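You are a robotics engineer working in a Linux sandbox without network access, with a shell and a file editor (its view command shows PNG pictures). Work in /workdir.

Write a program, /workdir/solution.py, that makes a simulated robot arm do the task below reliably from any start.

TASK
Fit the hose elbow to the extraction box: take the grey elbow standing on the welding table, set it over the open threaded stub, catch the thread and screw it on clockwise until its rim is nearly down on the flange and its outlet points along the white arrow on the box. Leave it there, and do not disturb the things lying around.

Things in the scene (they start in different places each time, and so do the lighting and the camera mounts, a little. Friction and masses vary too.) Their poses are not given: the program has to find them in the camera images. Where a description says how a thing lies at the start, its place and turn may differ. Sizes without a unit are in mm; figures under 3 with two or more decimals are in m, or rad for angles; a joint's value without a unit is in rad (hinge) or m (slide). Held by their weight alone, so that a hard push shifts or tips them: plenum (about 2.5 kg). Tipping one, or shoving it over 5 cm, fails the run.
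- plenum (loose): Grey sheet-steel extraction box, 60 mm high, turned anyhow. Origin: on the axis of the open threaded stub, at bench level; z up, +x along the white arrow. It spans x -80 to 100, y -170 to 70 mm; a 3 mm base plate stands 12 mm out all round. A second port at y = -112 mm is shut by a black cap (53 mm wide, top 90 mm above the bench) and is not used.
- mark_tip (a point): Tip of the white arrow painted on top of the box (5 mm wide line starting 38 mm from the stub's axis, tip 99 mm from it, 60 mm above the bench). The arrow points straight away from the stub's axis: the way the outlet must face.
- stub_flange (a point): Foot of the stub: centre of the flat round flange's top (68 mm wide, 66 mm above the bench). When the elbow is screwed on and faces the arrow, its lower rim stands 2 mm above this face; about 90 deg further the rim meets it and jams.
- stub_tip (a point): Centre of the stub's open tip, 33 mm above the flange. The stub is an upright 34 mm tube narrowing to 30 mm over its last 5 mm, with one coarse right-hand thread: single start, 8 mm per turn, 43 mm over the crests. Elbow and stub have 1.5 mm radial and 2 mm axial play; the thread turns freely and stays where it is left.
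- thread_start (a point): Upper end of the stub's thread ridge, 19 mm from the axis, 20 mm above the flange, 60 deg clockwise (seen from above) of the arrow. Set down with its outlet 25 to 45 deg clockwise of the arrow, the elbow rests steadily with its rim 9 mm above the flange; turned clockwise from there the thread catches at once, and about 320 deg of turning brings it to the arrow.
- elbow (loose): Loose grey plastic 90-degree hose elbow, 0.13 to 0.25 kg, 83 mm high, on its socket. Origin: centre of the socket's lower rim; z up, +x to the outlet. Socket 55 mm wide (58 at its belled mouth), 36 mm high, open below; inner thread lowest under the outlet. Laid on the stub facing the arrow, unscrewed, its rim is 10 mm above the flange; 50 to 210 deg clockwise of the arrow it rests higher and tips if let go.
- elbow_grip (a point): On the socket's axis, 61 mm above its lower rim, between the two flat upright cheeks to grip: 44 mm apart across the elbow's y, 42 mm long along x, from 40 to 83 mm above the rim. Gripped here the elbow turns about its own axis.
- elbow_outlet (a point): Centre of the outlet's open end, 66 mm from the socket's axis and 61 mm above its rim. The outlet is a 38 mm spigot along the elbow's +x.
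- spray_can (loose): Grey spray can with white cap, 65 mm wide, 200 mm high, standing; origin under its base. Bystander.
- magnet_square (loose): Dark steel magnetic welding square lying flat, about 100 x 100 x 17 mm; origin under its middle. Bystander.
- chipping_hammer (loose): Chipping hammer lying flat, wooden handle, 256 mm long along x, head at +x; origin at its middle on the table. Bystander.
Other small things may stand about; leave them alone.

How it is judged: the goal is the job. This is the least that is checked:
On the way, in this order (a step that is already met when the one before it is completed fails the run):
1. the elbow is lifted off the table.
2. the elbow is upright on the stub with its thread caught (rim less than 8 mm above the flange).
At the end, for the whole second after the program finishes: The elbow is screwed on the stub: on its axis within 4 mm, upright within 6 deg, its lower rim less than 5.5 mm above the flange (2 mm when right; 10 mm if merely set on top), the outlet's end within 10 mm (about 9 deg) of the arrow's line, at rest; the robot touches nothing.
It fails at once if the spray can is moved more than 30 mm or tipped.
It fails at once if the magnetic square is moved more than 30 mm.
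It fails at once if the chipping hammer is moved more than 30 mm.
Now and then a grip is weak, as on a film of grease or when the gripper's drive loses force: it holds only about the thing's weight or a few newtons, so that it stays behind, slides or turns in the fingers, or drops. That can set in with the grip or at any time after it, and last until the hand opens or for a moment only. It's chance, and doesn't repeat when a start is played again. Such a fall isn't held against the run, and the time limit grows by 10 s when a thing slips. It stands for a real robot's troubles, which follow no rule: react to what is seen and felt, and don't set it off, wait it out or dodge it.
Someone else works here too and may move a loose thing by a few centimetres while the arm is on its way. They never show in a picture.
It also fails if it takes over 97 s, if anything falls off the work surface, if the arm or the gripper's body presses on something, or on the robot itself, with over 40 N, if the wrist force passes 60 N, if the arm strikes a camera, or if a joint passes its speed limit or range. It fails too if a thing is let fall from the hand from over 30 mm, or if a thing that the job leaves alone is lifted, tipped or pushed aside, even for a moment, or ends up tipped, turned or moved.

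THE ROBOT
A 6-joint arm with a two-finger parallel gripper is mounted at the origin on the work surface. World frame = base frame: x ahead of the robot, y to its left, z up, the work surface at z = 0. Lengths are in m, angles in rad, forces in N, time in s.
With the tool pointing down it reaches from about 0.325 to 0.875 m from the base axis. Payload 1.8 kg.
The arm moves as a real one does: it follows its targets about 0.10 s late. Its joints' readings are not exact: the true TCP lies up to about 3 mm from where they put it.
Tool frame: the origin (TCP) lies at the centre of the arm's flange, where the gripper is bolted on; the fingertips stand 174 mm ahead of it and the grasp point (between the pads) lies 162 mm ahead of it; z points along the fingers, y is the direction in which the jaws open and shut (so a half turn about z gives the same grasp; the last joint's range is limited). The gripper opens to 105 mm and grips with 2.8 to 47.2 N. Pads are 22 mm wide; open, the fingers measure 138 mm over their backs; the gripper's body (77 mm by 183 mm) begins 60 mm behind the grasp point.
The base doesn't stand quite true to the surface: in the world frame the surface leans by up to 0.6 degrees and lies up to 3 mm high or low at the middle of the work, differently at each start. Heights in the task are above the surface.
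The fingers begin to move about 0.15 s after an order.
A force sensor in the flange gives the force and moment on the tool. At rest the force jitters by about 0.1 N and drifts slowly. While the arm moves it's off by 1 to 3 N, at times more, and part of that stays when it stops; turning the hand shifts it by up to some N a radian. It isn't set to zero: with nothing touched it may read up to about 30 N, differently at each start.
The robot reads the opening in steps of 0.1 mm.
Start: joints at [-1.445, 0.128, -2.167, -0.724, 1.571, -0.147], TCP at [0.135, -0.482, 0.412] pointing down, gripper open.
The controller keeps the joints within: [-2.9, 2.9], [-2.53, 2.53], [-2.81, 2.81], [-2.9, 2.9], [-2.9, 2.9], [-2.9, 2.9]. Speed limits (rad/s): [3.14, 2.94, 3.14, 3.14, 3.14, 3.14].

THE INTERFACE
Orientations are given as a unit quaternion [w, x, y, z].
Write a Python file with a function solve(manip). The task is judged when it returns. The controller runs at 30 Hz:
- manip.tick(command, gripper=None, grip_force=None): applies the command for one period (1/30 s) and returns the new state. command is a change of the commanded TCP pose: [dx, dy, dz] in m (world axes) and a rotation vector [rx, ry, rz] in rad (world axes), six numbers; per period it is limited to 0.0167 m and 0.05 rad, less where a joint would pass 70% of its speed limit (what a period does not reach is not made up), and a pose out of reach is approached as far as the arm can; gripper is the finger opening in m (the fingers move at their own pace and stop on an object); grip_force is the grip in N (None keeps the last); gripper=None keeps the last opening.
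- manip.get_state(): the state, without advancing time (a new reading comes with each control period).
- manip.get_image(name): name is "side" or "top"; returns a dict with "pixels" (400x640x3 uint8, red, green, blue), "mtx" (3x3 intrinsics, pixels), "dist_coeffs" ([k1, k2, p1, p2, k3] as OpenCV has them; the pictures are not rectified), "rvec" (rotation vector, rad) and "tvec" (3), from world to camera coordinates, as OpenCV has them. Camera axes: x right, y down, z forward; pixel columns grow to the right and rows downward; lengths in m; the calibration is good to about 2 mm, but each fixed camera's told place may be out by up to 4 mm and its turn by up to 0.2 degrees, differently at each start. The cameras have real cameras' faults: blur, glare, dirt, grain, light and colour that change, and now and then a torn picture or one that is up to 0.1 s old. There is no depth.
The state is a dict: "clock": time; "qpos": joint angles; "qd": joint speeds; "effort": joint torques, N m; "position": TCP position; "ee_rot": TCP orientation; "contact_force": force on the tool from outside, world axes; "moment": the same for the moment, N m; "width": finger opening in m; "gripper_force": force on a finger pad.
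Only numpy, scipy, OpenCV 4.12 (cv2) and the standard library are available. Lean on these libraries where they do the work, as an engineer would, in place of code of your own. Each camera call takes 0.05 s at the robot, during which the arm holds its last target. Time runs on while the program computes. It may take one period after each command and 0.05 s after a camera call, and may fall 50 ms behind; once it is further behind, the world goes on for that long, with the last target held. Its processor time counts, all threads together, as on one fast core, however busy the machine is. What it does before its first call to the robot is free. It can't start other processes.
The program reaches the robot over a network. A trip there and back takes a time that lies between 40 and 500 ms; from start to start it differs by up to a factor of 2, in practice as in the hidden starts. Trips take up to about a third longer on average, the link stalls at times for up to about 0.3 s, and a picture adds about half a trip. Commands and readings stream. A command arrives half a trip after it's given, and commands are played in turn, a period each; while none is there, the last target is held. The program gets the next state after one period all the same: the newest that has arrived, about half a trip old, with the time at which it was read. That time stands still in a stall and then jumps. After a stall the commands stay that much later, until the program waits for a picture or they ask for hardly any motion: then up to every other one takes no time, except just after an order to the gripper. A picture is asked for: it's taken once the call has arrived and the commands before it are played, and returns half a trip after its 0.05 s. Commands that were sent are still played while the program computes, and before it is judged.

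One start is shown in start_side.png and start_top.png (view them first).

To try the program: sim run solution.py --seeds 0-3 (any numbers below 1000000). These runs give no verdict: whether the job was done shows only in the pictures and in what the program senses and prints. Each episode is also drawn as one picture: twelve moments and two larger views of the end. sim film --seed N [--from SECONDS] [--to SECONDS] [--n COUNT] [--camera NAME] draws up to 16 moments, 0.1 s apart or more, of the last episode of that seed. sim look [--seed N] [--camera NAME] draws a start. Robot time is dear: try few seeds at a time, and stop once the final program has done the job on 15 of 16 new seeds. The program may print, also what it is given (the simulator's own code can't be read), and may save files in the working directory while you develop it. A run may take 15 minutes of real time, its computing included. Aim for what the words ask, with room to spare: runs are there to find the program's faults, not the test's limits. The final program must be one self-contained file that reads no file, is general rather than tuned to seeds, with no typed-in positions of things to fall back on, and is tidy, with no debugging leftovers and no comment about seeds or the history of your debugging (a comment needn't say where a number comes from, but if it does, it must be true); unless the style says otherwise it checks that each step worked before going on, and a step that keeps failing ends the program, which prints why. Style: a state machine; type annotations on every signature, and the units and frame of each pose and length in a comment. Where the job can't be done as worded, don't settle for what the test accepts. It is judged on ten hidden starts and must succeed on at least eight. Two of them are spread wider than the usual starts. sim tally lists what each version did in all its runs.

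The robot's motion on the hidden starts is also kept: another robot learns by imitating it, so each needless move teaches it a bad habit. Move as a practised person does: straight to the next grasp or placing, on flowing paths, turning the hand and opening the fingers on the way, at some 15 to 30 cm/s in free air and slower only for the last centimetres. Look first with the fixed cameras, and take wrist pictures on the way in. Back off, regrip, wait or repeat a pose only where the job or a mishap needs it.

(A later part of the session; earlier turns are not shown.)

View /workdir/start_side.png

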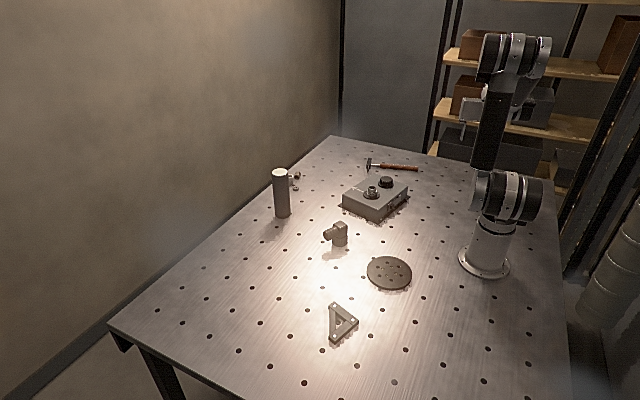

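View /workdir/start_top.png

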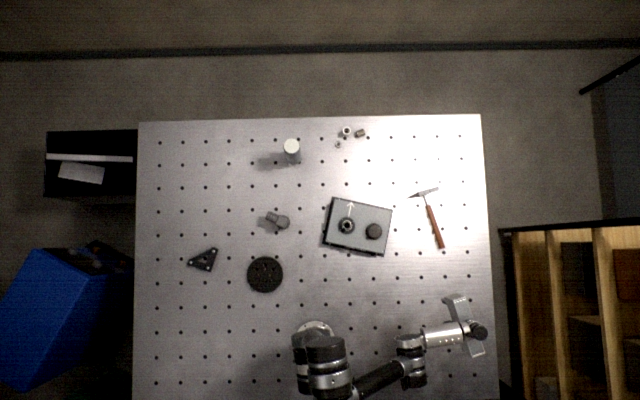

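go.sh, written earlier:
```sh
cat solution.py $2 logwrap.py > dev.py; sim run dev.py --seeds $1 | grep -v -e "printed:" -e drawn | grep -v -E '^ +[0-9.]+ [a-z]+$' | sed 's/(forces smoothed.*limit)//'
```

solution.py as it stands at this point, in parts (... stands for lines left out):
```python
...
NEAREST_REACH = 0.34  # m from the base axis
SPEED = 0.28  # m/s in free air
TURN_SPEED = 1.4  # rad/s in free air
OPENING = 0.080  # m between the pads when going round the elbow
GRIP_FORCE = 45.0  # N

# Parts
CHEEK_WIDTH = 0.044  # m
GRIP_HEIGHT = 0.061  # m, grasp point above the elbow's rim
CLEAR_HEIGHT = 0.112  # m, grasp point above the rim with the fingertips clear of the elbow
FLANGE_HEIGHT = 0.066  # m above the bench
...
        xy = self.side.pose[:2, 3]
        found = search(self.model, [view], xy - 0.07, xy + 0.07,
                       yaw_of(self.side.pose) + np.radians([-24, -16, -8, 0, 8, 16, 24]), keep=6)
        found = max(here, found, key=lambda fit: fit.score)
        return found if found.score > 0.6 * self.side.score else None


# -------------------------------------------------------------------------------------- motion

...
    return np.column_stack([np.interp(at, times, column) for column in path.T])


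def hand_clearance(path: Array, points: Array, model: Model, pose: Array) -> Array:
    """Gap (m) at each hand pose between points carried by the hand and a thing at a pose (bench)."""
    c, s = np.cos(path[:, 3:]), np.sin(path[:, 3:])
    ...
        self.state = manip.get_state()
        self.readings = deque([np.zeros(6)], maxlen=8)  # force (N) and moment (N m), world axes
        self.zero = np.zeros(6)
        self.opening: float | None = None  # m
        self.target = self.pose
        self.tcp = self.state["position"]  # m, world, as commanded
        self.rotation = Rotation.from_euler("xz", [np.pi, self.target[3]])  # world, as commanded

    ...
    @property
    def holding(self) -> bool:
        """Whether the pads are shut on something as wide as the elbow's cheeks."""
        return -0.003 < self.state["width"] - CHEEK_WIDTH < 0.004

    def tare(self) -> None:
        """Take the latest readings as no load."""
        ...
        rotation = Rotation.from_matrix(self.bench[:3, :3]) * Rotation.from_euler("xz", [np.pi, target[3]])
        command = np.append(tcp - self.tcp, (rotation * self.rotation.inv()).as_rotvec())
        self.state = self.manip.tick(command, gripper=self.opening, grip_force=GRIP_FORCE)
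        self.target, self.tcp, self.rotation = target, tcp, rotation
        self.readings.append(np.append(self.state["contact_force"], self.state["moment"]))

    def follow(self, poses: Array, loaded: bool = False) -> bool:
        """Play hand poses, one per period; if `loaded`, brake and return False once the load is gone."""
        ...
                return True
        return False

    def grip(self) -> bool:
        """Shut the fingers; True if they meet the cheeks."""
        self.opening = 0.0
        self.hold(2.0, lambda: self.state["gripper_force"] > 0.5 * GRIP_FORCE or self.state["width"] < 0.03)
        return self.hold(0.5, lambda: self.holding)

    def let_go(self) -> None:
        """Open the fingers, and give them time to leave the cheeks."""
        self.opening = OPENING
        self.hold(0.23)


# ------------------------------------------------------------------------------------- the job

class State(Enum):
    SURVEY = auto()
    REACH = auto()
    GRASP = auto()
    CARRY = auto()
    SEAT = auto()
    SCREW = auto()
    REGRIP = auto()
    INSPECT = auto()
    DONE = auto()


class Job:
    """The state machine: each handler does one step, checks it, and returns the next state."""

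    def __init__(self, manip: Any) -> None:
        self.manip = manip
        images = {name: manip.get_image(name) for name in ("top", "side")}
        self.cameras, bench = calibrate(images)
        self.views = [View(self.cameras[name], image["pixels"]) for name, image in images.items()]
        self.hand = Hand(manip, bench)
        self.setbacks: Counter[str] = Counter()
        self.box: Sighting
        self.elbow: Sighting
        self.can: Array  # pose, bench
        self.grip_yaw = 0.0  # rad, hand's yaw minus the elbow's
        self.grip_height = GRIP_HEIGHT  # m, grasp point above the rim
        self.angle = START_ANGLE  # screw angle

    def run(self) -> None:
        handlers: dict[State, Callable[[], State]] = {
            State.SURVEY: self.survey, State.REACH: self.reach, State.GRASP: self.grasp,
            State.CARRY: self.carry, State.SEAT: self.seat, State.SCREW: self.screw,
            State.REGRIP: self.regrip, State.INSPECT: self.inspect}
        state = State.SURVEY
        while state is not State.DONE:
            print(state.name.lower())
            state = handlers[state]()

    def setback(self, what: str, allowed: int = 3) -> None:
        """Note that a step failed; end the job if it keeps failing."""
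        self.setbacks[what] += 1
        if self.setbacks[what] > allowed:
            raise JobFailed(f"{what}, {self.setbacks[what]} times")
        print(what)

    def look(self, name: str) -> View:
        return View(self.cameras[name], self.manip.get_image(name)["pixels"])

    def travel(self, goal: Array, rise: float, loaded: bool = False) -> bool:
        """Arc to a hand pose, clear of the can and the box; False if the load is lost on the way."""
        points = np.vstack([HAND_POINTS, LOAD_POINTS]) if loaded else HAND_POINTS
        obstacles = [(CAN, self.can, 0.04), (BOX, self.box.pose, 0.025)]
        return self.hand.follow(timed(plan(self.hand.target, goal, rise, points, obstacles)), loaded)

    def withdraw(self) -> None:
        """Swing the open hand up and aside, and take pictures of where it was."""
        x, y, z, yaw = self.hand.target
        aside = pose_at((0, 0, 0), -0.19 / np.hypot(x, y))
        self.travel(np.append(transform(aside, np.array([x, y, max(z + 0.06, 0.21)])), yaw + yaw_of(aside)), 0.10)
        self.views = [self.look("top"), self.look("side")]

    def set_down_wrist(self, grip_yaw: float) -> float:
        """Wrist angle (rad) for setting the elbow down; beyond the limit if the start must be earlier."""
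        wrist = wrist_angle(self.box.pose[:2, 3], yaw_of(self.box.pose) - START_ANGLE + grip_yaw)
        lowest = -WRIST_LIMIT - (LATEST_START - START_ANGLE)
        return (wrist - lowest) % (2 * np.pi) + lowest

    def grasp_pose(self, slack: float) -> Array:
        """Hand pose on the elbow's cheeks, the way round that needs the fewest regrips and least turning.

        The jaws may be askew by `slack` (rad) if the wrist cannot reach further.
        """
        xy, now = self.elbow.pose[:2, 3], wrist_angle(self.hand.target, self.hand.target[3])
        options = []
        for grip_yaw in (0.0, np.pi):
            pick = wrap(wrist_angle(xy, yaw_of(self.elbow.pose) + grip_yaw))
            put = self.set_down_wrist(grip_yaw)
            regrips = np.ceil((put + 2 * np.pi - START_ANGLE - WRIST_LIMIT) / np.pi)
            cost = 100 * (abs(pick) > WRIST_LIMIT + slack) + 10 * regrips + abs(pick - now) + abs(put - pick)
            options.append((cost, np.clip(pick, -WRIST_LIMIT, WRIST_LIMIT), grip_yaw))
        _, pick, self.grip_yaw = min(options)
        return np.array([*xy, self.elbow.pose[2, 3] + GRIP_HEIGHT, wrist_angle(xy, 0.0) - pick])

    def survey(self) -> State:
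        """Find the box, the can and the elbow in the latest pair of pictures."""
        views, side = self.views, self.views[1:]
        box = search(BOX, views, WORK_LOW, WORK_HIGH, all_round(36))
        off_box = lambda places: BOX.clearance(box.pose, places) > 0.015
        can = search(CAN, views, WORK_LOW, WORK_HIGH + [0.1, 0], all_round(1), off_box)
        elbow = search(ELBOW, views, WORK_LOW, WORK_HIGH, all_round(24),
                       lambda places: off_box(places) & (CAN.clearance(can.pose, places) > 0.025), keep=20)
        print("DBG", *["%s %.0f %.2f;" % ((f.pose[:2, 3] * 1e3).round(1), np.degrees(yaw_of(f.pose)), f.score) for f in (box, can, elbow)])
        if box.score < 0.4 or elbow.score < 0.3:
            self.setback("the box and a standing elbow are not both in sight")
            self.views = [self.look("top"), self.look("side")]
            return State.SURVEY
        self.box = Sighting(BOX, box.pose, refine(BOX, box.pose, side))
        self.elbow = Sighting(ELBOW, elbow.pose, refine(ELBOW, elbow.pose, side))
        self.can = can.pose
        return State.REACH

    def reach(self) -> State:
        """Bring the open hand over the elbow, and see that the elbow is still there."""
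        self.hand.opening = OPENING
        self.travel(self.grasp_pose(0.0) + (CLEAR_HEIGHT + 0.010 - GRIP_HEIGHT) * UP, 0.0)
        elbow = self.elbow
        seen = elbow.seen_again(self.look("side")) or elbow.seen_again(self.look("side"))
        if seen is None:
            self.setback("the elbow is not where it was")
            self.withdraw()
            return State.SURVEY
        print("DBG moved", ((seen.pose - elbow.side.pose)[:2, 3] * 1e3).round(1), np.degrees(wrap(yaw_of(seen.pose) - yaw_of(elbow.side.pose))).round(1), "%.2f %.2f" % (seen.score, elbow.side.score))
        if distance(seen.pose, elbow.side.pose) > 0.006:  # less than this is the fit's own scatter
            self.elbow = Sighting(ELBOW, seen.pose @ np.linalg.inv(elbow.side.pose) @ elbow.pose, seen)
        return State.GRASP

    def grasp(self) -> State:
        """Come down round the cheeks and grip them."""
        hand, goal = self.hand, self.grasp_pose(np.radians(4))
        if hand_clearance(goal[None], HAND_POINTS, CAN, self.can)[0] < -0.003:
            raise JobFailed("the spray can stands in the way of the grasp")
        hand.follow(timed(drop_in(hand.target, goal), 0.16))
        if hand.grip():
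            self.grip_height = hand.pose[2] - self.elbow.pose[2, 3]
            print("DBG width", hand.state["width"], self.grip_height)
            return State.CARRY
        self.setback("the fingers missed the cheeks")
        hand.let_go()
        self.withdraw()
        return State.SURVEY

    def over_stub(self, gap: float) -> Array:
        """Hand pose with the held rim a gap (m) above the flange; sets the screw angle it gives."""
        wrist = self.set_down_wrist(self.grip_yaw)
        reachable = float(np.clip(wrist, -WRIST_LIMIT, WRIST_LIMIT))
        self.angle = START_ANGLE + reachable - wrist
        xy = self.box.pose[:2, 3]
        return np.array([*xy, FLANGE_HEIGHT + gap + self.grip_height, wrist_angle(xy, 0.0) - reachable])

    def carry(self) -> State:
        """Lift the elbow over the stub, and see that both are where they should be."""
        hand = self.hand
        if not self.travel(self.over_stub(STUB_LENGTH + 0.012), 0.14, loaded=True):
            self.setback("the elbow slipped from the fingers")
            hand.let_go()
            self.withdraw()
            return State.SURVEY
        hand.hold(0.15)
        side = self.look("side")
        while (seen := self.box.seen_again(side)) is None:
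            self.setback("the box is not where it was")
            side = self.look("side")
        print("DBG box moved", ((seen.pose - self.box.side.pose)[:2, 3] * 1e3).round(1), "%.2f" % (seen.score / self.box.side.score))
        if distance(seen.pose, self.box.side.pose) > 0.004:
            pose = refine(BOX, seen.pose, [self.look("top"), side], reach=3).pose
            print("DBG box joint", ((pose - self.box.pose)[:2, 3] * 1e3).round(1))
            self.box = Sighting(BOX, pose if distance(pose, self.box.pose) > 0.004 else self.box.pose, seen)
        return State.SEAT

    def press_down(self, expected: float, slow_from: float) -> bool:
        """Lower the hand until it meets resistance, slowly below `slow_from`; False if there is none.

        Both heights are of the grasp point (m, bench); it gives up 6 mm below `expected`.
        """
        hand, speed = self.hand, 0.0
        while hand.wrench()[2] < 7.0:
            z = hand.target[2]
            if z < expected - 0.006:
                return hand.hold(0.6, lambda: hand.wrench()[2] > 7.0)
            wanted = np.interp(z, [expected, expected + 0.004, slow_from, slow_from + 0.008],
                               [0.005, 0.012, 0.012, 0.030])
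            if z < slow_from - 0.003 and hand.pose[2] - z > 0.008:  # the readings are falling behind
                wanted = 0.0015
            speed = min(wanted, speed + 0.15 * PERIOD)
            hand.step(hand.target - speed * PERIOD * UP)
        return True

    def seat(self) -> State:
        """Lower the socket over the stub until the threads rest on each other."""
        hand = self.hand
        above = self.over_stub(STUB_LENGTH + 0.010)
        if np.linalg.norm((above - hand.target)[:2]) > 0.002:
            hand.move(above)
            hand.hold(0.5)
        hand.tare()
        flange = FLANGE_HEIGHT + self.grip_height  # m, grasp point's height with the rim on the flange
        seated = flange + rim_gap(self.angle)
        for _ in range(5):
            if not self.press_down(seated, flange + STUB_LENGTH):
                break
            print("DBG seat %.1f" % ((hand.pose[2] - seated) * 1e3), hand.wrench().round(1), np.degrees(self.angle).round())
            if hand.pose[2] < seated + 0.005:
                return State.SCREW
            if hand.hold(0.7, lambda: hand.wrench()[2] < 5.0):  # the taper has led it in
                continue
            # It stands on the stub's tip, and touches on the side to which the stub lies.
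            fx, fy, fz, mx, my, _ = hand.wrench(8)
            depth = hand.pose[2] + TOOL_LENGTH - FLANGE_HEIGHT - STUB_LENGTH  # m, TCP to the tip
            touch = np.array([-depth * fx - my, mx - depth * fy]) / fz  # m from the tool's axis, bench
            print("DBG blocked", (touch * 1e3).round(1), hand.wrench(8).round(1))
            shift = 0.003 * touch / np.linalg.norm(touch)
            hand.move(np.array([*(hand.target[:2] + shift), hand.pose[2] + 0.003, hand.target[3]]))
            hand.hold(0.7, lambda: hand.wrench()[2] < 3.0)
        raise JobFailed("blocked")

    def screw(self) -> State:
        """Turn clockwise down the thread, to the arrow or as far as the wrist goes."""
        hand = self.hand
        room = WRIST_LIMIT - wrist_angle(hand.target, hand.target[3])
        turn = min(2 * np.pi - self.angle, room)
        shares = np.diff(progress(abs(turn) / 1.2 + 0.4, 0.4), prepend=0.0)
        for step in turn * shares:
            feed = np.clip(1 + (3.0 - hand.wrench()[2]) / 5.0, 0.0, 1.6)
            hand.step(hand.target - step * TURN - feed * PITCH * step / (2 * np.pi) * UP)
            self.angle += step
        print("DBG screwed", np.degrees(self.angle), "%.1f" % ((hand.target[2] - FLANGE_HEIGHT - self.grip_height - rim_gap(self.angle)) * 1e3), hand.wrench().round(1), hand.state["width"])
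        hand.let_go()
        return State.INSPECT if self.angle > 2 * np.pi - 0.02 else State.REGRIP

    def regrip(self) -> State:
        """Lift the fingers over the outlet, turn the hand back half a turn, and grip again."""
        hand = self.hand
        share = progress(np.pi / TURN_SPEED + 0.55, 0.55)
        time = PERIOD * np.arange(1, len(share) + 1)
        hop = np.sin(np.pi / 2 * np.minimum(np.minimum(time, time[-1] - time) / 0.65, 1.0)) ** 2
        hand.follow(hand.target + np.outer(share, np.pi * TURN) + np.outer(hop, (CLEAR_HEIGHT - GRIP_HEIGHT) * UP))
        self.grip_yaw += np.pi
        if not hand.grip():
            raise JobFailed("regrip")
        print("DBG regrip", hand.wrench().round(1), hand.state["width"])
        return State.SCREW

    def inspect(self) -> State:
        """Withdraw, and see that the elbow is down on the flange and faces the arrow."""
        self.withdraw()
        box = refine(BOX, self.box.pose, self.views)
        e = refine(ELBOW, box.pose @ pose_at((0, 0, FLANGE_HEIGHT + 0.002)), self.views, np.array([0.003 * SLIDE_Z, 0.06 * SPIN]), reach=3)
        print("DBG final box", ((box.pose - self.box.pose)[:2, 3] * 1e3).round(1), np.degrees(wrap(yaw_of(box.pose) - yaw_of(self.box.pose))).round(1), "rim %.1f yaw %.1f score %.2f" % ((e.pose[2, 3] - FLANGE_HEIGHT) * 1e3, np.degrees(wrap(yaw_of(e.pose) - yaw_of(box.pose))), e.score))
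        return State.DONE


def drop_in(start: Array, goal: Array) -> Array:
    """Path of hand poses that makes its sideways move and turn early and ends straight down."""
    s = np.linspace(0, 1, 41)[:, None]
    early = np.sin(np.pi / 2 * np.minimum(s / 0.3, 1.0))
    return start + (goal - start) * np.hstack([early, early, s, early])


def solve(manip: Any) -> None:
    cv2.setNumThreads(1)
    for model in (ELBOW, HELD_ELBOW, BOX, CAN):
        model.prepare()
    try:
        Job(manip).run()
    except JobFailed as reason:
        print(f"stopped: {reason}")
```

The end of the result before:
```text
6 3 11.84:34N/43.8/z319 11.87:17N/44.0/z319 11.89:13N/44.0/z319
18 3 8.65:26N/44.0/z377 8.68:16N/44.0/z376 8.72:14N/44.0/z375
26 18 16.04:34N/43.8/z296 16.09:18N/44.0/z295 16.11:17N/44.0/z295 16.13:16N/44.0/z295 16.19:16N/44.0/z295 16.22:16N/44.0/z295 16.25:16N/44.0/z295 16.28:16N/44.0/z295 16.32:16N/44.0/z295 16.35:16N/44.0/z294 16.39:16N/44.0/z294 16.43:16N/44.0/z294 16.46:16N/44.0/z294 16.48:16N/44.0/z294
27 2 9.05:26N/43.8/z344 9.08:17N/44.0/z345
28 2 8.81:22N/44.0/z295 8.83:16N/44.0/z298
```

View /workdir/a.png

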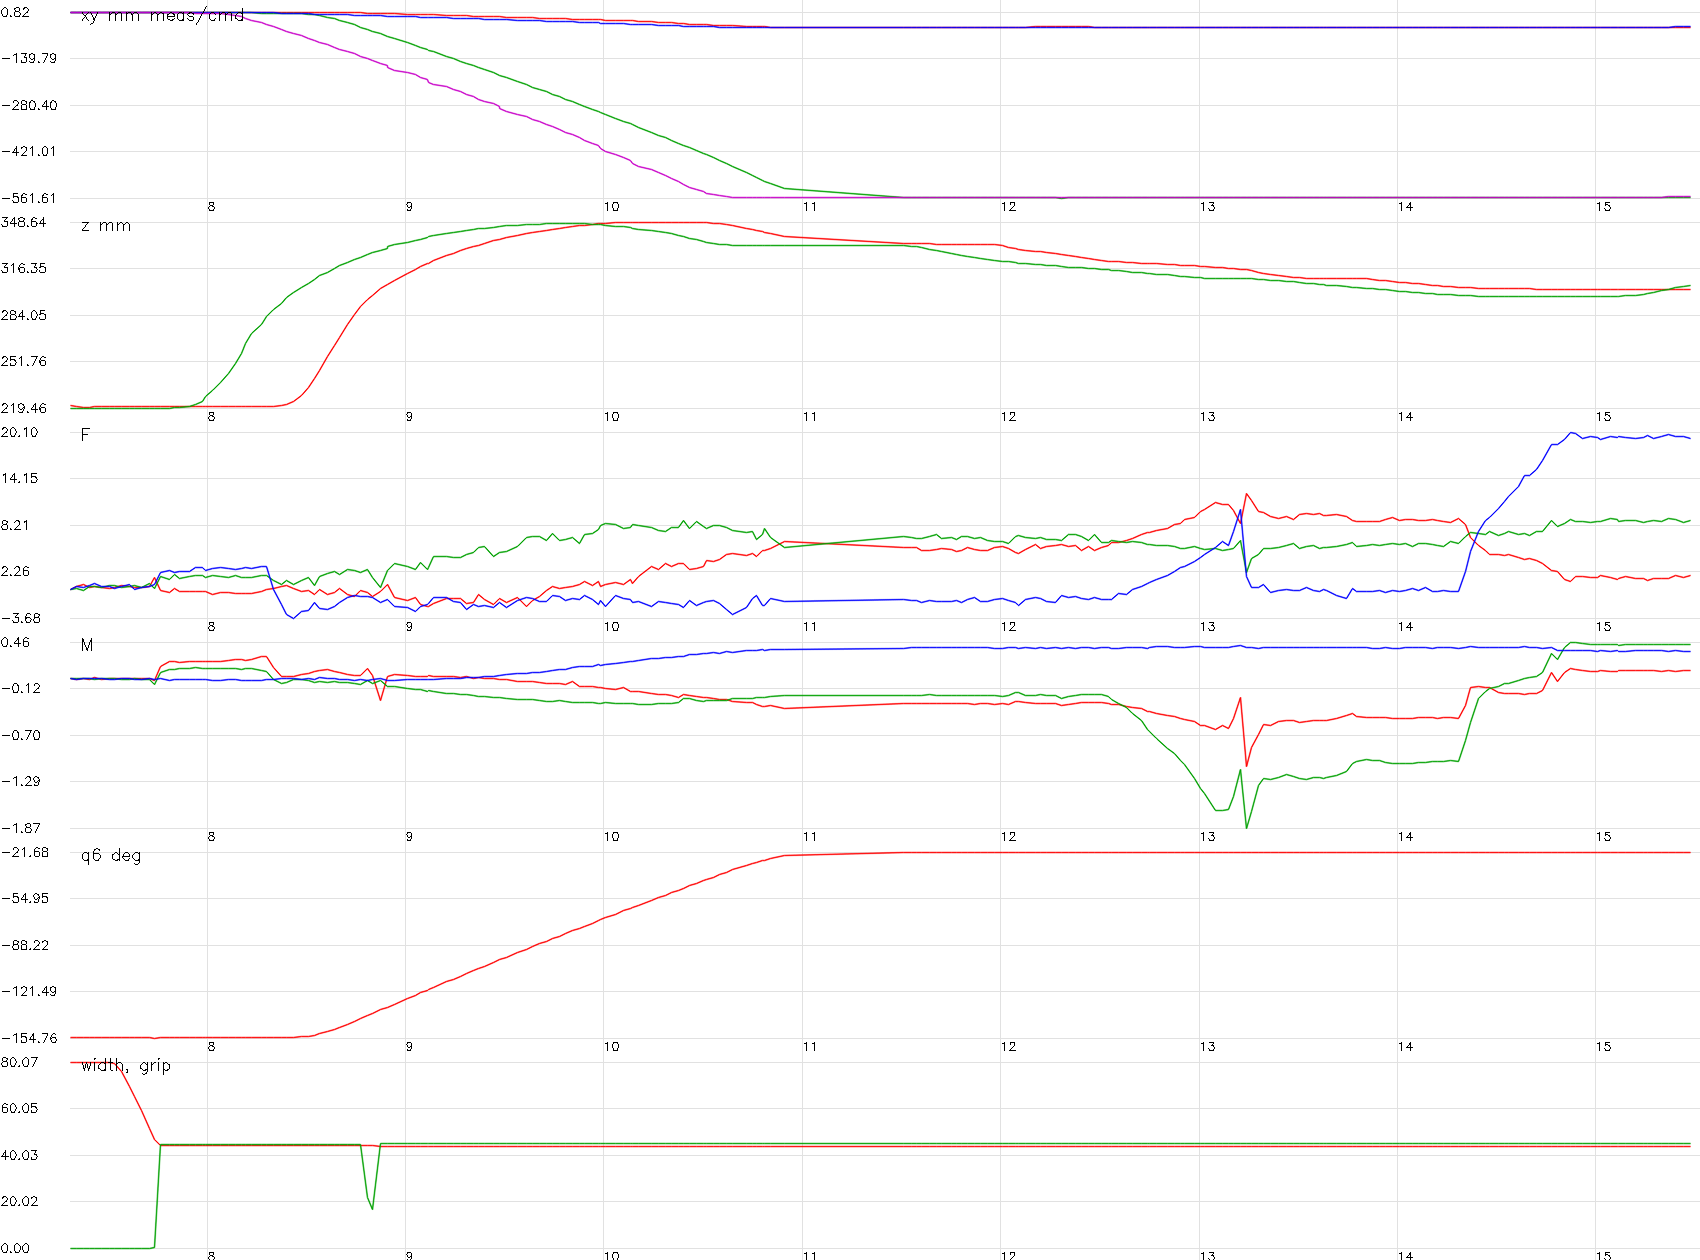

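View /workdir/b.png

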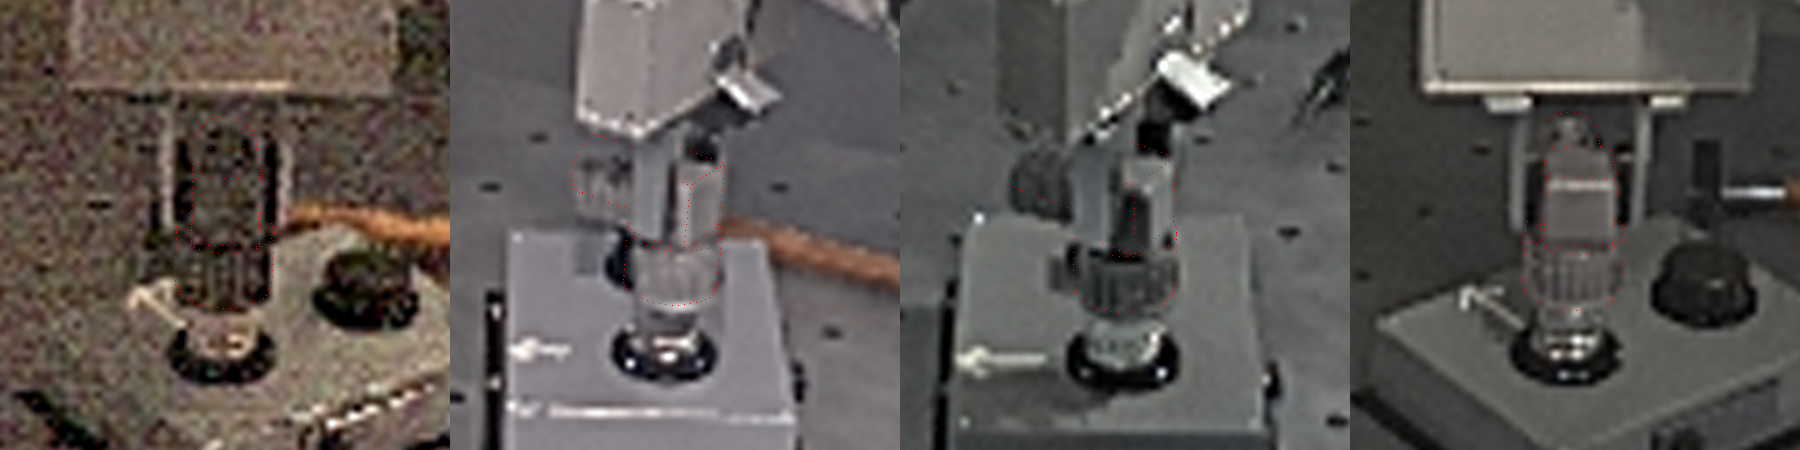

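```bash
cd /workdir; cat > ed.py <<'E'
s=open('solution.py').read()
def rep(a,b):
    global s
    assert s.count(a)==1,(s.count(a),a)
    s=s.replace(a,b)
def between(a,b,new):
    global s
    i=s.index(a); j=s.index(b,i); s=s[:i]+new+s[j:]
def save(): open('solution.py','w').write(s)
E
python3 - <<'E'
from ed import *
import ed
between("def drop_in","def solve","")
rep("def hand_clearance(",'''def drop_in(start: Array, goal: Array) -> Array:
    """Path between two hand poses that shifts and turns early and ends straight down."""
    s = np.linspace(0, 1, 41)[:, None]
    early = np.sin(np.pi / 2 * np.minimum(s / 0.3, 1.0))
    return start + (goal - start) * np.hstack([early, early, s, early])


def hand_clearance(''')
rep("CHEEK_WIDTH = 0.044  # m","CHEEK_WIDTH = 0.044  # m\nSOCKET_WIDTH = 0.055  # m")
rep("GRIP_FORCE = 45.0  # N","PAD_WIDTH = 0.022  # m\nGRIP_FORCE = 45.0  # N")
rep('''        return -0.003 < self.state["width"] - CHEEK_WIDTH < 0.004
''','''        return CHEEK_WIDTH - 0.003 < self.state["width"] < SOCKET_WIDTH - 0.001

    @property
    def skew(self) -> float:
        """Size of the angle (rad) between the shut pads and the cheeks, from the extra opening."""
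        angles = np.radians(np.arange(25))
        return float(np.interp(self.state["width"], CHEEK_WIDTH / np.cos(angles) + PAD_WIDTH * np.tan(angles), angles))
''')
rep('''        self.target, self.tcp, self.rotation = target, tcp, rotation
''','''        self.target, self.tcp, self.rotation = target, tcp, rotation
        self.slipped |= self.state["gripper_force"] < 0.65 * GRIP_FORCE
''')
rep("        self.opening: float | None = None  # m\n","        self.opening: float | None = None  # m\n        self.slipped = False  # whether the pads' force has sagged since they last shut\n")
between("    def grip(self)","    def let_go",'''    def shut(self) -> bool:
        """Shut the fingers; True if they meet the cheeks."""
        self.opening = 0.0
        self.hold(1.0, lambda: self.state["width"] > SOCKET_WIDTH)  # older readings may still be arriving
        self.hold(1.5, lambda: self.state["gripper_force"] > 0.8 * GRIP_FORCE or self.state["width"] < 0.03)
        self.slipped = False
        return self.holding

    def grip(self) -> bool:
        """Grip the cheeks squarely. Pads that wedge askew are opened and turned, one way, then the other."""
        if not self.shut():
            return False
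        sense = np.sign(wrist_angle(self.target, self.target[3]))  # first away from the wrist's limit
        for _ in range(2):
            if self.skew < np.radians(2.5):
                break
            wrist = wrist_angle(self.target, self.target[3])
            turn = np.clip(sense * self.skew, wrist - WRIST_LIMIT, wrist + WRIST_LIMIT)
            print(f"the pads are {np.degrees(self.skew):.0f} deg askew")
            self.let_go()
            self.move(self.target + turn * TURN)
            if not self.shut():
                return False
            sense = -sense
        return self.skew < np.radians(6)

''')
rep('''        found = max(here, found, key=lambda fit: fit.score)
''','''        found = max(here, found, key=lambda fit: fit.score)
        if abs(wrap(yaw_of(found.pose) - yaw_of(self.side.pose))) < np.radians(15):  # within one view's scatter
            found = refine(self.model, pose_at(found.pose[:3, 3], yaw_of(self.side.pose)), [view], TABLE_STEPS[:2])
''')
i=ed.s.index("# ------------------------------------------------------------------------------------- the job")
ed.s=ed.s[:i]+'''# ------------------------------------------------------------------------------------- the job

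class State(Enum):
    SURVEY = auto()
    REACH = auto()
    GRASP = auto()
    CARRY = auto()
    SEAT = auto()
    SCREW = auto()
    REGRIP = auto()
    INSPECT = auto()
    PUT_BACK = auto()
    RETAKE = auto()
    DONE = auto()


class Job:
    """The state machine: each handler does one step, checks it, and returns the next state."""

    def __init__(self, manip: Any) -> None:
        self.manip = manip
        images = {name: manip.get_image(name) for name in ("top", "side")}
        self.cameras, bench = calibrate(images)
        self.views = [View(self.cameras[name], image["pixels"]) for name, image in images.items()]
        self.hand = Hand(manip, bench)
        self.setbacks: Counter[str] = Counter()
        self.box: Sighting
        self.elbow: Sighting
        self.can: Array  # pose, bench
        self.picked_at: Array  # hand pose
        self.grip_yaw = 0.0  # rad, hand's yaw minus the elbow's
        self.grip_height = GRIP_HEIGHT  # m, grasp point above the rim
        self.angle = START_ANGLE  # screw angle

    def run(self) -> None:
        handlers: dict[State, Callable[[], State]] = {
            State.SURVEY: self.survey, State.REACH: self.reach, State.GRASP: self.grasp,
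            State.CARRY: self.carry, State.SEAT: self.seat, State.SCREW: self.screw,
            State.REGRIP: self.regrip, State.INSPECT: self.inspect,
            State.PUT_BACK: self.put_back, State.RETAKE: self.retake}
        state = State.SURVEY
        while state is not State.DONE:
            print(state.name.lower())
            state = handlers[state]()
        print("the elbow is screwed on and faces the arrow")

    # ---- helpers

    def setback(self, what: str) -> None:
        """Note that a step failed; end the job if it keeps failing."""
        self.setbacks[what] += 1
        if self.setbacks[what] > 3:
            raise JobFailed(f"{what} ({self.setbacks[what]} times)")
        print(what)

    def look(self, name: str) -> View:
        return View(self.cameras[name], self.manip.get_image(name)["pixels"])

    def look_with_both(self) -> None:
        self.views = [self.look("top"), self.look("side")]

    def travel(self, goal: Array, rise: float, loaded: bool = False) -> bool:
        """Arc to a hand pose, clear of the can and the box; False if the load is lost on the way."""
        points = np.vstack([HAND_POINTS, LOAD_POINTS]) if loaded else HAND_POINTS
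        obstacles = [(CAN, self.can, 0.04), (BOX, self.box.pose, 0.025)]
        return self.hand.follow(timed(plan(self.hand.target, goal, rise, points, obstacles)), loaded)

    def withdraw(self) -> None:
        """Open the hand, swing it up and aside, and take pictures of where it was."""
        self.hand.let_go()
        x, y, z, yaw = self.hand.target
        aside = pose_at((0, 0, 0), -0.19 / np.hypot(x, y))
        place = transform(aside, np.array([x, y, max(z + 0.06, 0.21)]))
        self.travel(np.append(place, yaw + yaw_of(aside)), rise=0.10)
        self.look_with_both()

    def start_over(self, why: str) -> State:
        self.setback(why)
        self.withdraw()
        return State.SURVEY

    def set_down_wrist(self, grip_yaw: float) -> float:
        """Wrist angle (rad) for setting the elbow down; beyond the limit if another start angle must do."""
        wrist = wrist_angle(self.box.pose[:2, 3], yaw_of(self.box.pose) - START_ANGLE + grip_yaw)
        lowest = -WRIST_LIMIT - (LATEST_START - START_ANGLE)
        return (wrist - lowest) % (2 * np.pi) + lowest

    def grasp_pose(self, slack: float) -> Array:
        """Hand pose on the elbow's cheeks, the way round that needs the fewest regrips and least turning.

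        The jaws may be askew by `slack` (rad) if the wrist cannot reach further.
        """
        xy, now = self.elbow.pose[:2, 3], wrist_angle(self.hand.target, self.hand.target[3])
        options = []
        for grip_yaw in (0.0, np.pi):
            pick = wrap(wrist_angle(xy, yaw_of(self.elbow.pose) + grip_yaw))
            put = self.set_down_wrist(grip_yaw)
            regrips = np.ceil((put + 2 * np.pi - START_ANGLE - WRIST_LIMIT - ANGLE_SLACK) / np.pi)
            cost = 100 * (abs(pick) > WRIST_LIMIT + slack) + 10 * regrips + abs(pick - now) + abs(put - pick)
            options.append((cost, np.clip(pick, -WRIST_LIMIT, WRIST_LIMIT), grip_yaw))
        _, pick, self.grip_yaw = min(options)
        return np.array([*xy, self.elbow.pose[2, 3] + GRIP_HEIGHT, wrist_angle(xy, 0.0) - pick])

    def over_stub(self, gap: float) -> Array:
        """Hand pose with the held rim a gap (m) above the flange; sets the screw angle that it gives."""
        wrist = self.set_down_wrist(self.grip_yaw)
        reachable = float(np.clip(wrist, -WRIST_LIMIT, WRIST_LIMIT))
        self.angle = START_ANGLE + reachable - wrist
        xy = self.box.pose[:2, 3]
        return np.array([*xy, FLANGE_HEIGHT + gap + self.grip_height, wrist_angle(xy, 0.0) - reachable])

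    def on_thread(self, angle: float) -> Array:
        """The elbow's pose (bench) on the stub at a screw angle."""
        return self.box.pose @ pose_at((0, 0, FLANGE_HEIGHT + rim_gap(angle)), -angle)

    def seen_on_thread(self, angles: Array) -> tuple[float, float]:
        """Best score among screw angles in the latest pictures, and that angle."""
        play = 0.0007 * np.array([SLIDE_X, SLIDE_Y])  # m
        return max((refine(ELBOW, self.on_thread(angle), self.views, play, 1).score, angle) for angle in angles)

    # ---- states

    def survey(self) -> State:
        """Find the box, the can and the elbow in the latest pair of pictures."""
        views, side = self.views, self.views[1:]
        box = search(BOX, views, WORK_LOW, WORK_HIGH, all_round(36))

        def off_box(places: Array) -> Array:
            return BOX.clearance(box.pose, places) > 0.015

        def free(places: Array) -> Array:
            return off_box(places) & (CAN.clearance(can.pose, places) > 0.025)

        can = search(CAN, views, WORK_LOW, WORK_HIGH + [0.1, 0], all_round(1), off_box)
        elbow = search(ELBOW, views, WORK_LOW, WORK_HIGH, all_round(24), free, keep=20)
        print("DBG", *["%s %.0f %.2f;" % ((f.pose[:2, 3] * 1e3).round(1), np.degrees(yaw_of(f.pose)), f.score) for f in (box, can, elbow)])
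        if box.score < 0.4 or elbow.score < 0.3:
            self.setback("the box and a standing elbow are not both in sight")
            self.look_with_both()
            return State.SURVEY
        self.box = Sighting(BOX, box.pose, refine(BOX, box.pose, side))
        self.elbow = Sighting(ELBOW, elbow.pose, refine(ELBOW, elbow.pose, side))
        self.can = can.pose
        return State.REACH

    def reach(self) -> State:
        """Bring the open hand over the elbow, and see that the elbow is still there."""
        self.hand.opening, elbow = OPENING, self.elbow
        self.travel(self.grasp_pose(0.0) + (CLEAR_HEIGHT + 0.010 - GRIP_HEIGHT) * UP, rise=0.0)
        seen = elbow.seen_again(self.look("side")) or elbow.seen_again(self.look("side"))
        if seen is None:
            return self.start_over("the elbow is not where it was")
        print("DBG moved", ((seen.pose - elbow.side.pose)[:2, 3] * 1e3).round(1), np.degrees(wrap(yaw_of(seen.pose) - yaw_of(elbow.side.pose))).round(1), "%.2f %.2f" % (seen.score, elbow.side.score))
        if distance(seen.pose, elbow.side.pose) > 0.006:  # less than this is the fit's own scatter
            self.elbow = Sighting(ELBOW, seen.pose @ np.linalg.inv(elbow.side.pose) @ elbow.pose, seen)
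        return State.GRASP

    def grasp(self) -> State:
        """Come down round the cheeks and grip them."""
        hand, goal = self.hand, self.grasp_pose(np.radians(4))
        if hand_clearance(goal[None], HAND_POINTS, CAN, self.can)[0] < -0.003:
            raise JobFailed("the spray can stands in the way of the grasp")
        hand.follow(timed(drop_in(hand.target, goal), 0.16))
        if not hand.grip():
            return self.start_over("the fingers missed the cheeks")
        self.picked_at, self.grip_height = hand.target, hand.pose[2] - self.elbow.pose[2, 3]
        return State.CARRY

    def carry(self) -> State:
        """Lift the elbow over the stub, and see that both are where they should be."""
        hand = self.hand
        if not self.travel(self.over_stub(STUB_LENGTH + 0.018), rise=0.14, loaded=True):
            return self.start_over("the elbow slipped from the fingers")
        hand.hold(0.15)
        side = self.look("side")
        while (seen := self.box.seen_again(side)) is None:
            self.setback("the box is not where it was")
            side = self.look("side")
        if distance(seen.pose, self.box.side.pose) > 0.004:  # one view is unsure of depth: ask the other
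            pose = refine(BOX, seen.pose, [self.look("top"), side], reach=3).pose
            print("DBG box joint", ((pose - self.box.pose)[:2, 3] * 1e3).round(1))
            self.box = Sighting(BOX, pose if distance(pose, self.box.pose) > 0.004 else self.box.pose, seen)
        return State.SEAT

    def seat(self) -> State:
        """Lower the socket over the stub until the threads rest on each other."""
        hand = self.hand
        above = self.over_stub(STUB_LENGTH + 0.016)
        if np.linalg.norm((above - hand.target)[:2]) > 0.002:
            hand.move(above)
        hand.tare()
        flange = FLANGE_HEIGHT + self.grip_height  # m, grasp point's height with the rim on the flange
        seated, shifts = flange + rim_gap(self.angle), 0
        while hand.press_down(seated, flange + STUB_LENGTH + 0.008 * hand.slipped):
            print("DBG seat %.1f" % ((hand.pose[2] - seated) * 1e3), hand.wrench().round(1)[:3], np.degrees(self.angle).round(), hand.slipped)
            if hand.pose[2] < seated + 0.008:  # the whole inner thread is past the tip
                return State.SCREW
            if hand.hold(0.7, lambda: hand.wrench()[2] < 5.0):  # the taper has led it in
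                continue
            if shifts == (1 if hand.slipped else 3):
                break
            # It stands on the stub's tip, and touches on the side to which the stub lies.
            fx, fy, fz, mx, my, _ = hand.wrench(8)
            depth = hand.pose[2] + TOOL_LENGTH - FLANGE_HEIGHT - STUB_LENGTH  # m, TCP to the tip
            touch = np.array([-depth * fx - my, mx - depth * fy]) / fz  # m from the tool's axis, bench
            print("DBG blocked", (touch * 1e3).round(1), hand.wrench(8).round(1))
            shift, shifts = 0.0035 * touch / np.linalg.norm(touch), shifts + 1
            hand.move(np.array([*(hand.target[:2] + shift), hand.pose[2] + 0.003, hand.target[3]]))
            hand.hold(0.7, lambda: hand.wrench()[2] < 3.0)
        if not hand.holding:
            return self.start_over("the elbow slipped from the fingers")
        self.setback("the socket does not go over the stub")
        return State.PUT_BACK

    def screw(self) -> State:
        """Turn along the thread, pressing lightly, to the arrow or as far as the wrist goes."""
        hand = self.hand
        wrist = wrist_angle(hand.target, hand.target[3])
        turn = np.clip(2 * np.pi - self.angle, -WRIST_LIMIT - wrist, WRIST_LIMIT - wrist)
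        for step in turn * np.diff(progress(abs(turn) / SCREW_SPEED + 0.4, 0.4), prepend=0.0):
            feed = np.clip(1 + np.sign(step) * (3.0 - hand.wrench()[2]) / 5.0, 0.0, 1.6)  # share of the pitch
            hand.step(hand.target - step * TURN - feed * PITCH * step / (2 * np.pi) * UP)
            self.angle += step
        print("DBG screwed %.0f" % np.degrees(self.angle), "%.1f" % ((hand.target[2] - FLANGE_HEIGHT - self.grip_height - rim_gap(self.angle)) * 1e3), hand.wrench().round(1)[2], hand.state["width"], hand.slipped)
        if abs(self.angle - 2 * np.pi) < ANGLE_SLACK or not hand.holding:
            self.withdraw()
            return State.INSPECT
        return State.REGRIP

    def regrip(self) -> State:
        """Lift the fingers over the outlet, turn the hand back half a turn, and grip again."""
        hand = self.hand
        hand.let_go()
        share = progress(np.pi / TURN_SPEED + 0.55, 0.55)
        time = PERIOD * np.arange(1, len(share) + 1)
        hop = np.sin(np.pi / 2 * np.minimum(np.minimum(time, time[-1] - time) / 0.65, 1.0)) ** 2
        change = np.pi * np.sign(2 * np.pi - self.angle) * TURN
        change[2] = self.on_thread(self.angle)[2, 3] + self.grip_height - hand.target[2]
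        hand.follow(hand.target + np.outer(share, change) + np.outer(hop, (CLEAR_HEIGHT - GRIP_HEIGHT) * UP))
        return self.grip_on_stub()

    def grip_on_stub(self) -> State:
        """Grip the elbow where it sits on the stub; the way the pads lie corrects the screw angle."""
        yaw = self.hand.target[3]
        if self.hand.grip():
            self.angle += yaw - self.hand.target[3]
            return State.SCREW
        self.setback("the fingers missed the cheeks")
        self.withdraw()
        return State.INSPECT

    def inspect(self) -> State:
        """See in the latest pictures that the elbow is down on the flange and faces the arrow."""
        old = self.box.pose
        self.box.pose = refine(BOX, self.box.pose, self.views, reach=3).pose
        right, _ = near = self.seen_on_thread(np.radians(np.arange(354, 367, 2)))
        best, angle = self.seen_on_thread(np.radians(np.arange(-30, 430, 4)))
        short, _ = self.seen_on_thread(np.radians(np.arange(-6, 7, 2)))
        print("DBG final box", ((self.box.pose - old)[:2, 3] * 1e3).round(1), np.degrees(wrap(yaw_of(old) - yaw_of(self.box.pose))).round(1), "right %.2f at %.0f best %.2f at %.0f short %.2f" % (right, np.degrees(near[1]), best, np.degrees(angle), short))
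        return State.DONE

    def put_back(self) -> State:
        """Stand the elbow where it was picked up, to grip it afresh."""
        hand = self.hand
        if self.travel(self.picked_at + 0.030 * UP, rise=0.12, loaded=True):
            hand.hold(0.6)
            hand.tare()
            hand.press_down(self.picked_at[2], self.picked_at[2] + 0.020)
        self.withdraw()
        return State.SURVEY

    def retake(self) -> State:
        """Go back to the elbow on the stub, the way round that leaves the wrist most room."""
        hand, pose = self.hand, self.on_thread(self.angle)
        xy, to_go = pose[:2, 3], 2 * np.pi - self.angle
        wrists = [wrap(wrist_angle(xy, yaw_of(pose) + grip_yaw)) for grip_yaw in (0.0, np.pi)]
        wrist = min(wrists, key=lambda angle: 100 * (abs(angle) > WRIST_LIMIT) + abs(angle + to_go / 2))
        goal = np.array([*xy, pose[2, 3] + GRIP_HEIGHT, wrist_angle(xy, 0.0) - wrist])
        self.grip_height = GRIP_HEIGHT
        self.travel(goal + (CLEAR_HEIGHT - GRIP_HEIGHT) * UP, rise=0.0)
        hand.move(goal, 0.16)
        hand.tare()
        return self.grip_on_stub()


def solve(manip: Any) -> None:
    cv2.setNumThreads(1)
    for model in (ELBOW, HELD_ELBOW, BOX, CAN):
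        model.prepare()
    try:
        Job(manip).run()
    except JobFailed as reason:
        print(f"stopped: {reason}")
'''
rep("    def shut(self)",'''    def press_down(self, expected: float, slow_from: float) -> bool:
        """Lower the held elbow until it meets resistance; False if there is none or it is lost.

        Both heights are of the grasp point (m, bench); it gives up 6 mm below `expected`.
        """
        speed = 0.0  # m/s
        while self.holding and self.wrench()[2] < TOUCH_FORCE:
            z = self.target[2]
            if z < expected - 0.006:
                return self.hold(0.6, lambda: self.wrench()[2] > TOUCH_FORCE)
            wanted = np.interp(z, [expected, expected + 0.004, slow_from, slow_from + 0.008],
                               [0.005, 0.012, 0.012, 0.035])
            if z < slow_from - 0.003 and self.pose[2] - z > 0.008:  # the readings are falling behind
                wanted = 0.0015
            speed = min(wanted, speed + 0.15 * PERIOD)
            self.step(self.target - speed * PERIOD * UP)
        return self.holding

    def shut(self)''')
rep("GRIP_FORCE = 45.0  # N","GRIP_FORCE = 45.0  # N\nTOUCH_FORCE = 7.0  # N upward on the tool that count as resting on something")
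rep("OPENING = 0.080","SCREW_SPEED = 1.2  # rad/s\nOPENING = 0.080")
rep("\n# Table","ANGLE_SLACK = np.radians(2)  # rad short of the arrow that are not worth a regrip\n\n# Table")
rep('''        self.opening = OPENING
        self.hold(0.23)''','''        if self.opening != OPENING:
            self.opening = OPENING
            self.hold(0.23)''')
save()
E
bash go.sh 8-9; bash go.sh 12-25
```

```text
seed 8: ran (26.98 s, 0.85 s of it while the program computed)
  peaks : {'wrist_N': 18.32, 'joint_speed': 0.45}; upsets: ['elbow was moved 16 mm at 4.8 s']
    0.0 DBG [560.8 -74.2] 23 1.14; [759.3 151.3] -15 1.16; [484.  204.5] -59 0.63;
    4.9 DBG moved [ 9. 13.] 0.0 0.71 0.81
    13.5 DBG seat -0.2 [-3.9  2.4  7.4] 35.0 False
    16.3 DBG screwed 202 -2.2 6.7 0.043955999999999995 False
    22.9 DBG screwed 360 0.7 4.2 0.043808 False
    24.5 DBG final box [2.8 0. ] 0.0 right 0.69 at 366 best 0.69 at 366 short 0.47
    24.5 the elbow is screwed on and faces the arrow
    log 32
seed 9: ran (28.62 s, 0.97 s of it while the program computed)
  peaks : {'wrist_N': 19.04, 'joint_speed': 0.45}; upsets: ['elbow was moved 22 mm at 5.3 s']
    0.0 DBG [ 514.3 -265.7] 22 1.10; [732.  132.8] 9 0.76; [583.8 302.5] 176 0.64;
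    5.7 DBG moved [-19.8  -9.7] 0.0 0.86 0.80
    15.0 DBG seat 1.4 [-2.6  2.   8. ] 35.0 False
    18.1 DBG screwed 221 -0.3 2.4 0.043955999999999995 False
    24.4 DBG screwed 360 -0.3 3.0 0.043955999999999995 False
    26.0 DBG final box [ 0.8 -0.8] 0.0 right 0.59 at 362 best 0.59 at 362 short 0.40
    26.0 the elbow is screwed on and faces the arrow
    log 33
2 run
seed 12: ran (26.91 s, 0.82 s of it while the program computed)
  peaks : {'wrist_N': 20.93, 'joint_speed': 0.54}
    0.0 DBG [ 503.  -135.5] -26 1.28; [803.  113.5] 0 1.35; [598.8 205. ] 69 1.02;
    4.7 DBG moved [0. 0.] 0.0 1.00 1.04
    14.0 DBG seat 0.3 [-2.2  1.   7. ] 35.0 False
    18.9 DBG screwed 341 -0.8 3.0 0.043955999999999995 False
    23.2 DBG screwed 360 -0.0 5.8 0.043955999999999995 False
    24.8 DBG final box [0.5 0. ] 0.0 right 0.82 at 360 best 0.80 at 362 short 0.55
    24.8 the elbow is screwed on and faces the arrow
    log 34
seed 13: ran (28.92 s, 0.83 s of it while the program computed)
  peaks : {'wrist_N': 20.29, 'joint_speed': 0.52}; upsets: ['elbow was moved 32 mm at 4.9 s']
    0.0 DBG [610.3  32.3] -19 1.24; [785.5 138.5] 11 0.85; [529.5 374.5] 110 0.82;
    5.5 DBG moved [-18.7 -27.2] 0.0 0.81 0.97
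    15.2 DBG seat 0.1 [-2.5  0.8  7.8] 35.0 False
    19.9 DBG screwed 329 -0.7 1.7 0.043955999999999995 False
    24.8 DBG screwed 360 0.7 2.9 0.044104 False
    26.4 DBG final box [0.  0.8] 0.0 right 0.62 at 360 best 0.61 at 358 short 0.42
    26.4 the elbow is screwed on and faces the arrow
    log 36
seed 14: ran (31.9 s, 0.82 s of it while the program computed)
  peaks : {'wrist_N': 18.53, 'joint_speed': 0.45}
    0.0 DBG [502.8 -72.5] 29 1.13; [731.3 101. ] -13 1.31; [477.8 135. ] -179 0.83;
    4.7 DBG moved [0. 0.] 0.0 0.92 1.07
    14.0 DBG seat -0.3 [-6.2  0.9  7.1] 29.0 False
    14.4 DBG screwed 29 -4.0 16.2 0.043808 False
    21.3 DBG screwed 209 0.1 -0.1 0.043808 False
    27.7 DBG screwed 360 0.2 6.7 0.043808 False
    29.2 DBG final box [ 1.  -1.8] -0.3 right 0.73 at 358 best 0.73 at 358 short 0.53
    29.2 the elbow is screwed on and faces the arrow
    log 37
seed 15: ran (25.84 s, 0.81 s of it while the program computed)
  peaks : {'wrist_N': 14.2, 'joint_speed': 0.45}
    0.0 DBG [ 589.8 -145.7] -37 1.24; [732.8 138.8] 4 1.38; [594.3 266.5] -72 1.11;
    4.9 DBG moved [ 0.  -0.3] 0.6 1.06 1.09
    13.0 DBG seat 2.5 [-1.6 -3.4  7.9] 35.0 True
    17.6 DBG screwed 328 2.0 -0.1 0.043808 True
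    22.1 DBG screwed 360 0.2 5.3 0.043808 False
    23.7 DBG final box [0.2 0.3] 0.0 right 0.74 at 360 best 0.74 at 362 short 0.55
    23.7 the elbow is screwed on and faces the arrow
    log 35
seed 16: ran (27.01 s, 0.82 s of it while the program computed)
  peaks : {'wrist_N': 17.75, 'joint_speed': 0.52}; upsets: ['elbow was moved 20 mm at 4.2 s']
    0.0 DBG [536.3 -97.2] -12 1.24; [770.3 169. ] -14 0.94; [462.5 154.3] 156 0.75;
    4.8 DBG moved [19.8 -4. ] 0.0 0.84 1.06
    13.4 DBG seat 2.9 [-2.9 -1.3  7.9] 35.0 True
    18.4 DBG screwed 350 1.4 -0.6 0.043808 True
    22.8 DBG screwed 360 -0.0 8.6 0.043808 False
    24.3 DBG final box [1.  0.5] 0.3 right 0.59 at 358 best 0.59 at 358 short 0.41
    24.3 the elbow is screwed on and faces the arrow
    log 38
seed 17: ran (25.93 s, 0.82 s of it while the program computed)
  peaks : {'wrist_N': 15.75, 'joint_speed': 0.45}
    0.0 DBG [549.3 -88.7] -11 1.21; [774.3 115.3] 1 1.17; [579.8 217.3] -94 0.51;
    4.9 DBG moved [-0.3  0. ] 0.0 0.44 0.54
    12.7 DBG seat 0.3 [-4.   1.   7.9] 35.0 False
    17.7 DBG screwed 350 -0.9 3.9 0.043808 False
    22.0 DBG screwed 360 -0.1 5.1 0.043808 False
    23.6 DBG final box [0.5 1.8] 0.3 right 0.59 at 360 best 0.59 at 362 short 0.50
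    23.6 the elbow is screwed on and faces the arrow
    log 39
seed 18: ran (29.21 s, 0.87 s of it while the program computed)
  peaks : {'wrist_N': 14.36, 'joint_speed': 0.51}; upsets: ['elbow was moved 35 mm at 4.3 s']
    0.0 DBG [566.3 -88.5] -34 1.16; [784.5  95.3] 11 0.66; [479.  207.5] 31 0.53;
    4.6 DBG moved [29.2 16. ] 0.0 0.79 0.75
    16.3 DBG seat 0.7 [-3.7  2.6  7.6] 35.0 False
    20.9 DBG screwed 326 -0.9 3.9 0.043808 False
    25.5 DBG screwed 360 -0.1 6.3 0.043808 False
    27.1 DBG final box [0.5 0. ] 0.0 right 0.49 at 358 best 0.49 at 358 short 0.37
    27.1 the elbow is screwed on and faces the arrow
    log 40
seed 19: ran (26.48 s, 0.8 s of it while the program computed)
  peaks : {'wrist_N': 15.47, 'joint_speed': 0.45}
    0.0 DBG [ 552.5 -164.2] -35 1.17; [745.3 113.8] -8 1.11; [560.8 276.3] -7 0.84;
    5.1 DBG moved [-0.2  1. ] -1.1 0.83 0.94
    13.4 DBG seat 0.5 [-3.   0.7  8.1] 35.0 False
    18.1 DBG screwed 332 -0.9 2.9 0.043955999999999995 False
    22.7 DBG screwed 360 -0.2 5.0 0.043955999999999995 False
    24.2 DBG final box [0.8 0.3] 0.0 right 0.72 at 360 best 0.71 at 362 short 0.54
    24.2 the elbow is screwed on and faces the arrow
    log 41
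seed 20: ran (25.04 s, 0.89 s of it while the program computed)
  peaks : {'wrist_N': 25.83, 'joint_speed': 0.51}; upsets: ['elbow was moved 26 mm at 4.6 s']
    0.0 DBG [479. -36.] 2 1.14; [768.5 134.8] -2 1.13; [548.5 205.8] 71 0.84;
    5.1 DBG moved [-21.7  16.5] 0.0 0.97 0.90
    15.7 DBG seat -0.8 [0.  1.3 8.2] 35.0 False
    20.8 DBG screwed 359 -1.7 3.5 0.043808 False
    22.4 DBG final box [0.2 0.5] 0.0 right 0.66 at 362 best 0.66 at 362 short 0.44
    22.4 the elbow is screwed on and faces the arrow
    log 42
seed 21: ran (26.58 s, 0.8 s of it while the program computed)
  peaks : {'wrist_N': 17.9, 'joint_speed': 0.45}
    0.0 DBG [ 561. -188.] -33 1.11; [744.5 153. ] 14 0.67; [512.8 353.3] -22 0.69;
    5.1 DBG moved [ 0.  -0.7] -8.6 0.50 0.52
    13.6 DBG seat 1.0 [-2.8  0.4  8.1] 35.0 False
    18.4 DBG screwed 336 -0.4 2.7 0.043955999999999995 False
    22.8 DBG screwed 360 -0.1 4.8 0.043955999999999995 False
    24.4 DBG final box [ 0.5 -0.5] 0.3 right 0.59 at 362 best 0.59 at 362 short 0.42
    24.4 the elbow is screwed on and faces the arrow
    log 44
seed 22: ran (27.81 s, 0.82 s of it while the program computed)
  peaks : {'wrist_N': 15.1, 'joint_speed': 0.45}
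    0.0 DBG [ 608. -156.] 12 1.19; [737.3  96.5] -6 0.90; [495.5 380.5] 76 0.86;
    5.4 DBG moved [0. 0.] -0.6 0.79 0.83
    14.4 DBG seat 0.7 [-2.5 -0.1  7.1] 35.0 False
    17.2 DBG screwed 197 -0.9 5.9 0.043955999999999995 False
    23.8 DBG screwed 360 0.4 3.5 0.043955999999999995 False
    25.3 DBG final box [-0.2 -0.3] 0.3 right 0.67 at 362 best 0.67 at 362 short 0.47
    25.3 the elbow is screwed on and faces the arrow
    log 43
seed 23: ran (26.8 s, 0.88 s of it while the program computed)
  peaks : {'wrist_N': 22.77, 'joint_speed': 0.45}; upsets: ['elbow was moved 27 mm at 4.5 s']
    0.0 DBG [602.  -23.5] -31 1.24; [782.3 118.5] -5 1.46; [605.5 213.5] -12 0.94;
    5.3 DBG moved [22. 16.] 0.0 0.93 1.14
    13.4 DBG seat 0.1 [-5.9 -1.   9. ] 35.0 False
    18.0 DBG screwed 322 -0.8 1.7 0.043808 False
    22.8 DBG screwed 360 0.1 6.2 0.043808 False
    24.3 DBG final box [2.  0.8] 0.0 right 0.74 at 362 best 0.74 at 362 short 0.58
    24.3 the elbow is screwed on and faces the arrow
    log 45
seed 24: ran (27.65 s, 0.85 s of it while the program computed)
  peaks : {'wrist_N': 24.18, 'joint_speed': 0.45}; upsets: ['elbow was moved 35 mm at 4.6 s']
    0.0 DBG [ 432.5 -150.7] 0 1.05; [739.3 116.8] -1 0.90; [401. 276.] 23 0.83;
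    5.2 DBG moved [-32.5 -15.5] 0.0 0.50 0.70
    14.0 DBG seat -0.4 [-2.5  1.6  7.6] 35.0 False
    16.7 DBG screwed 193 -2.1 6.5 0.043808 False
    23.4 DBG screwed 360 -0.2 4.3 0.043808 False
    24.9 DBG final box [ 0.7 -0.8] 0.0 right 0.54 at 362 best 0.54 at 362 short 0.45
    24.9 the elbow is screwed on and faces the arrow
    log 46
seed 25: ran (22.66 s, 0.84 s of it while the program computed)
  peaks : {'wrist_N': 15.25, 'joint_speed': 0.38}
    0.0 DBG [ 469. -224.] -10 1.16; [748.3  76. ] -1 1.34; [504.  246.5] -104 1.04;
    5.0 DBG moved [0. 0.] 0.0 1.09 1.21
    13.6 DBG seat 0.4 [-4.   3.3  7.3] 39.0 False
    18.6 DBG screwed 360 -1.5 2.6 0.043808 False
    20.2 DBG final box [ 2.7 -1.8] 0.9 right 0.68 at 358 best 0.68 at 358 short 0.49
    20.2 the elbow is screwed on and faces the arrow
    log 47
14 run
```

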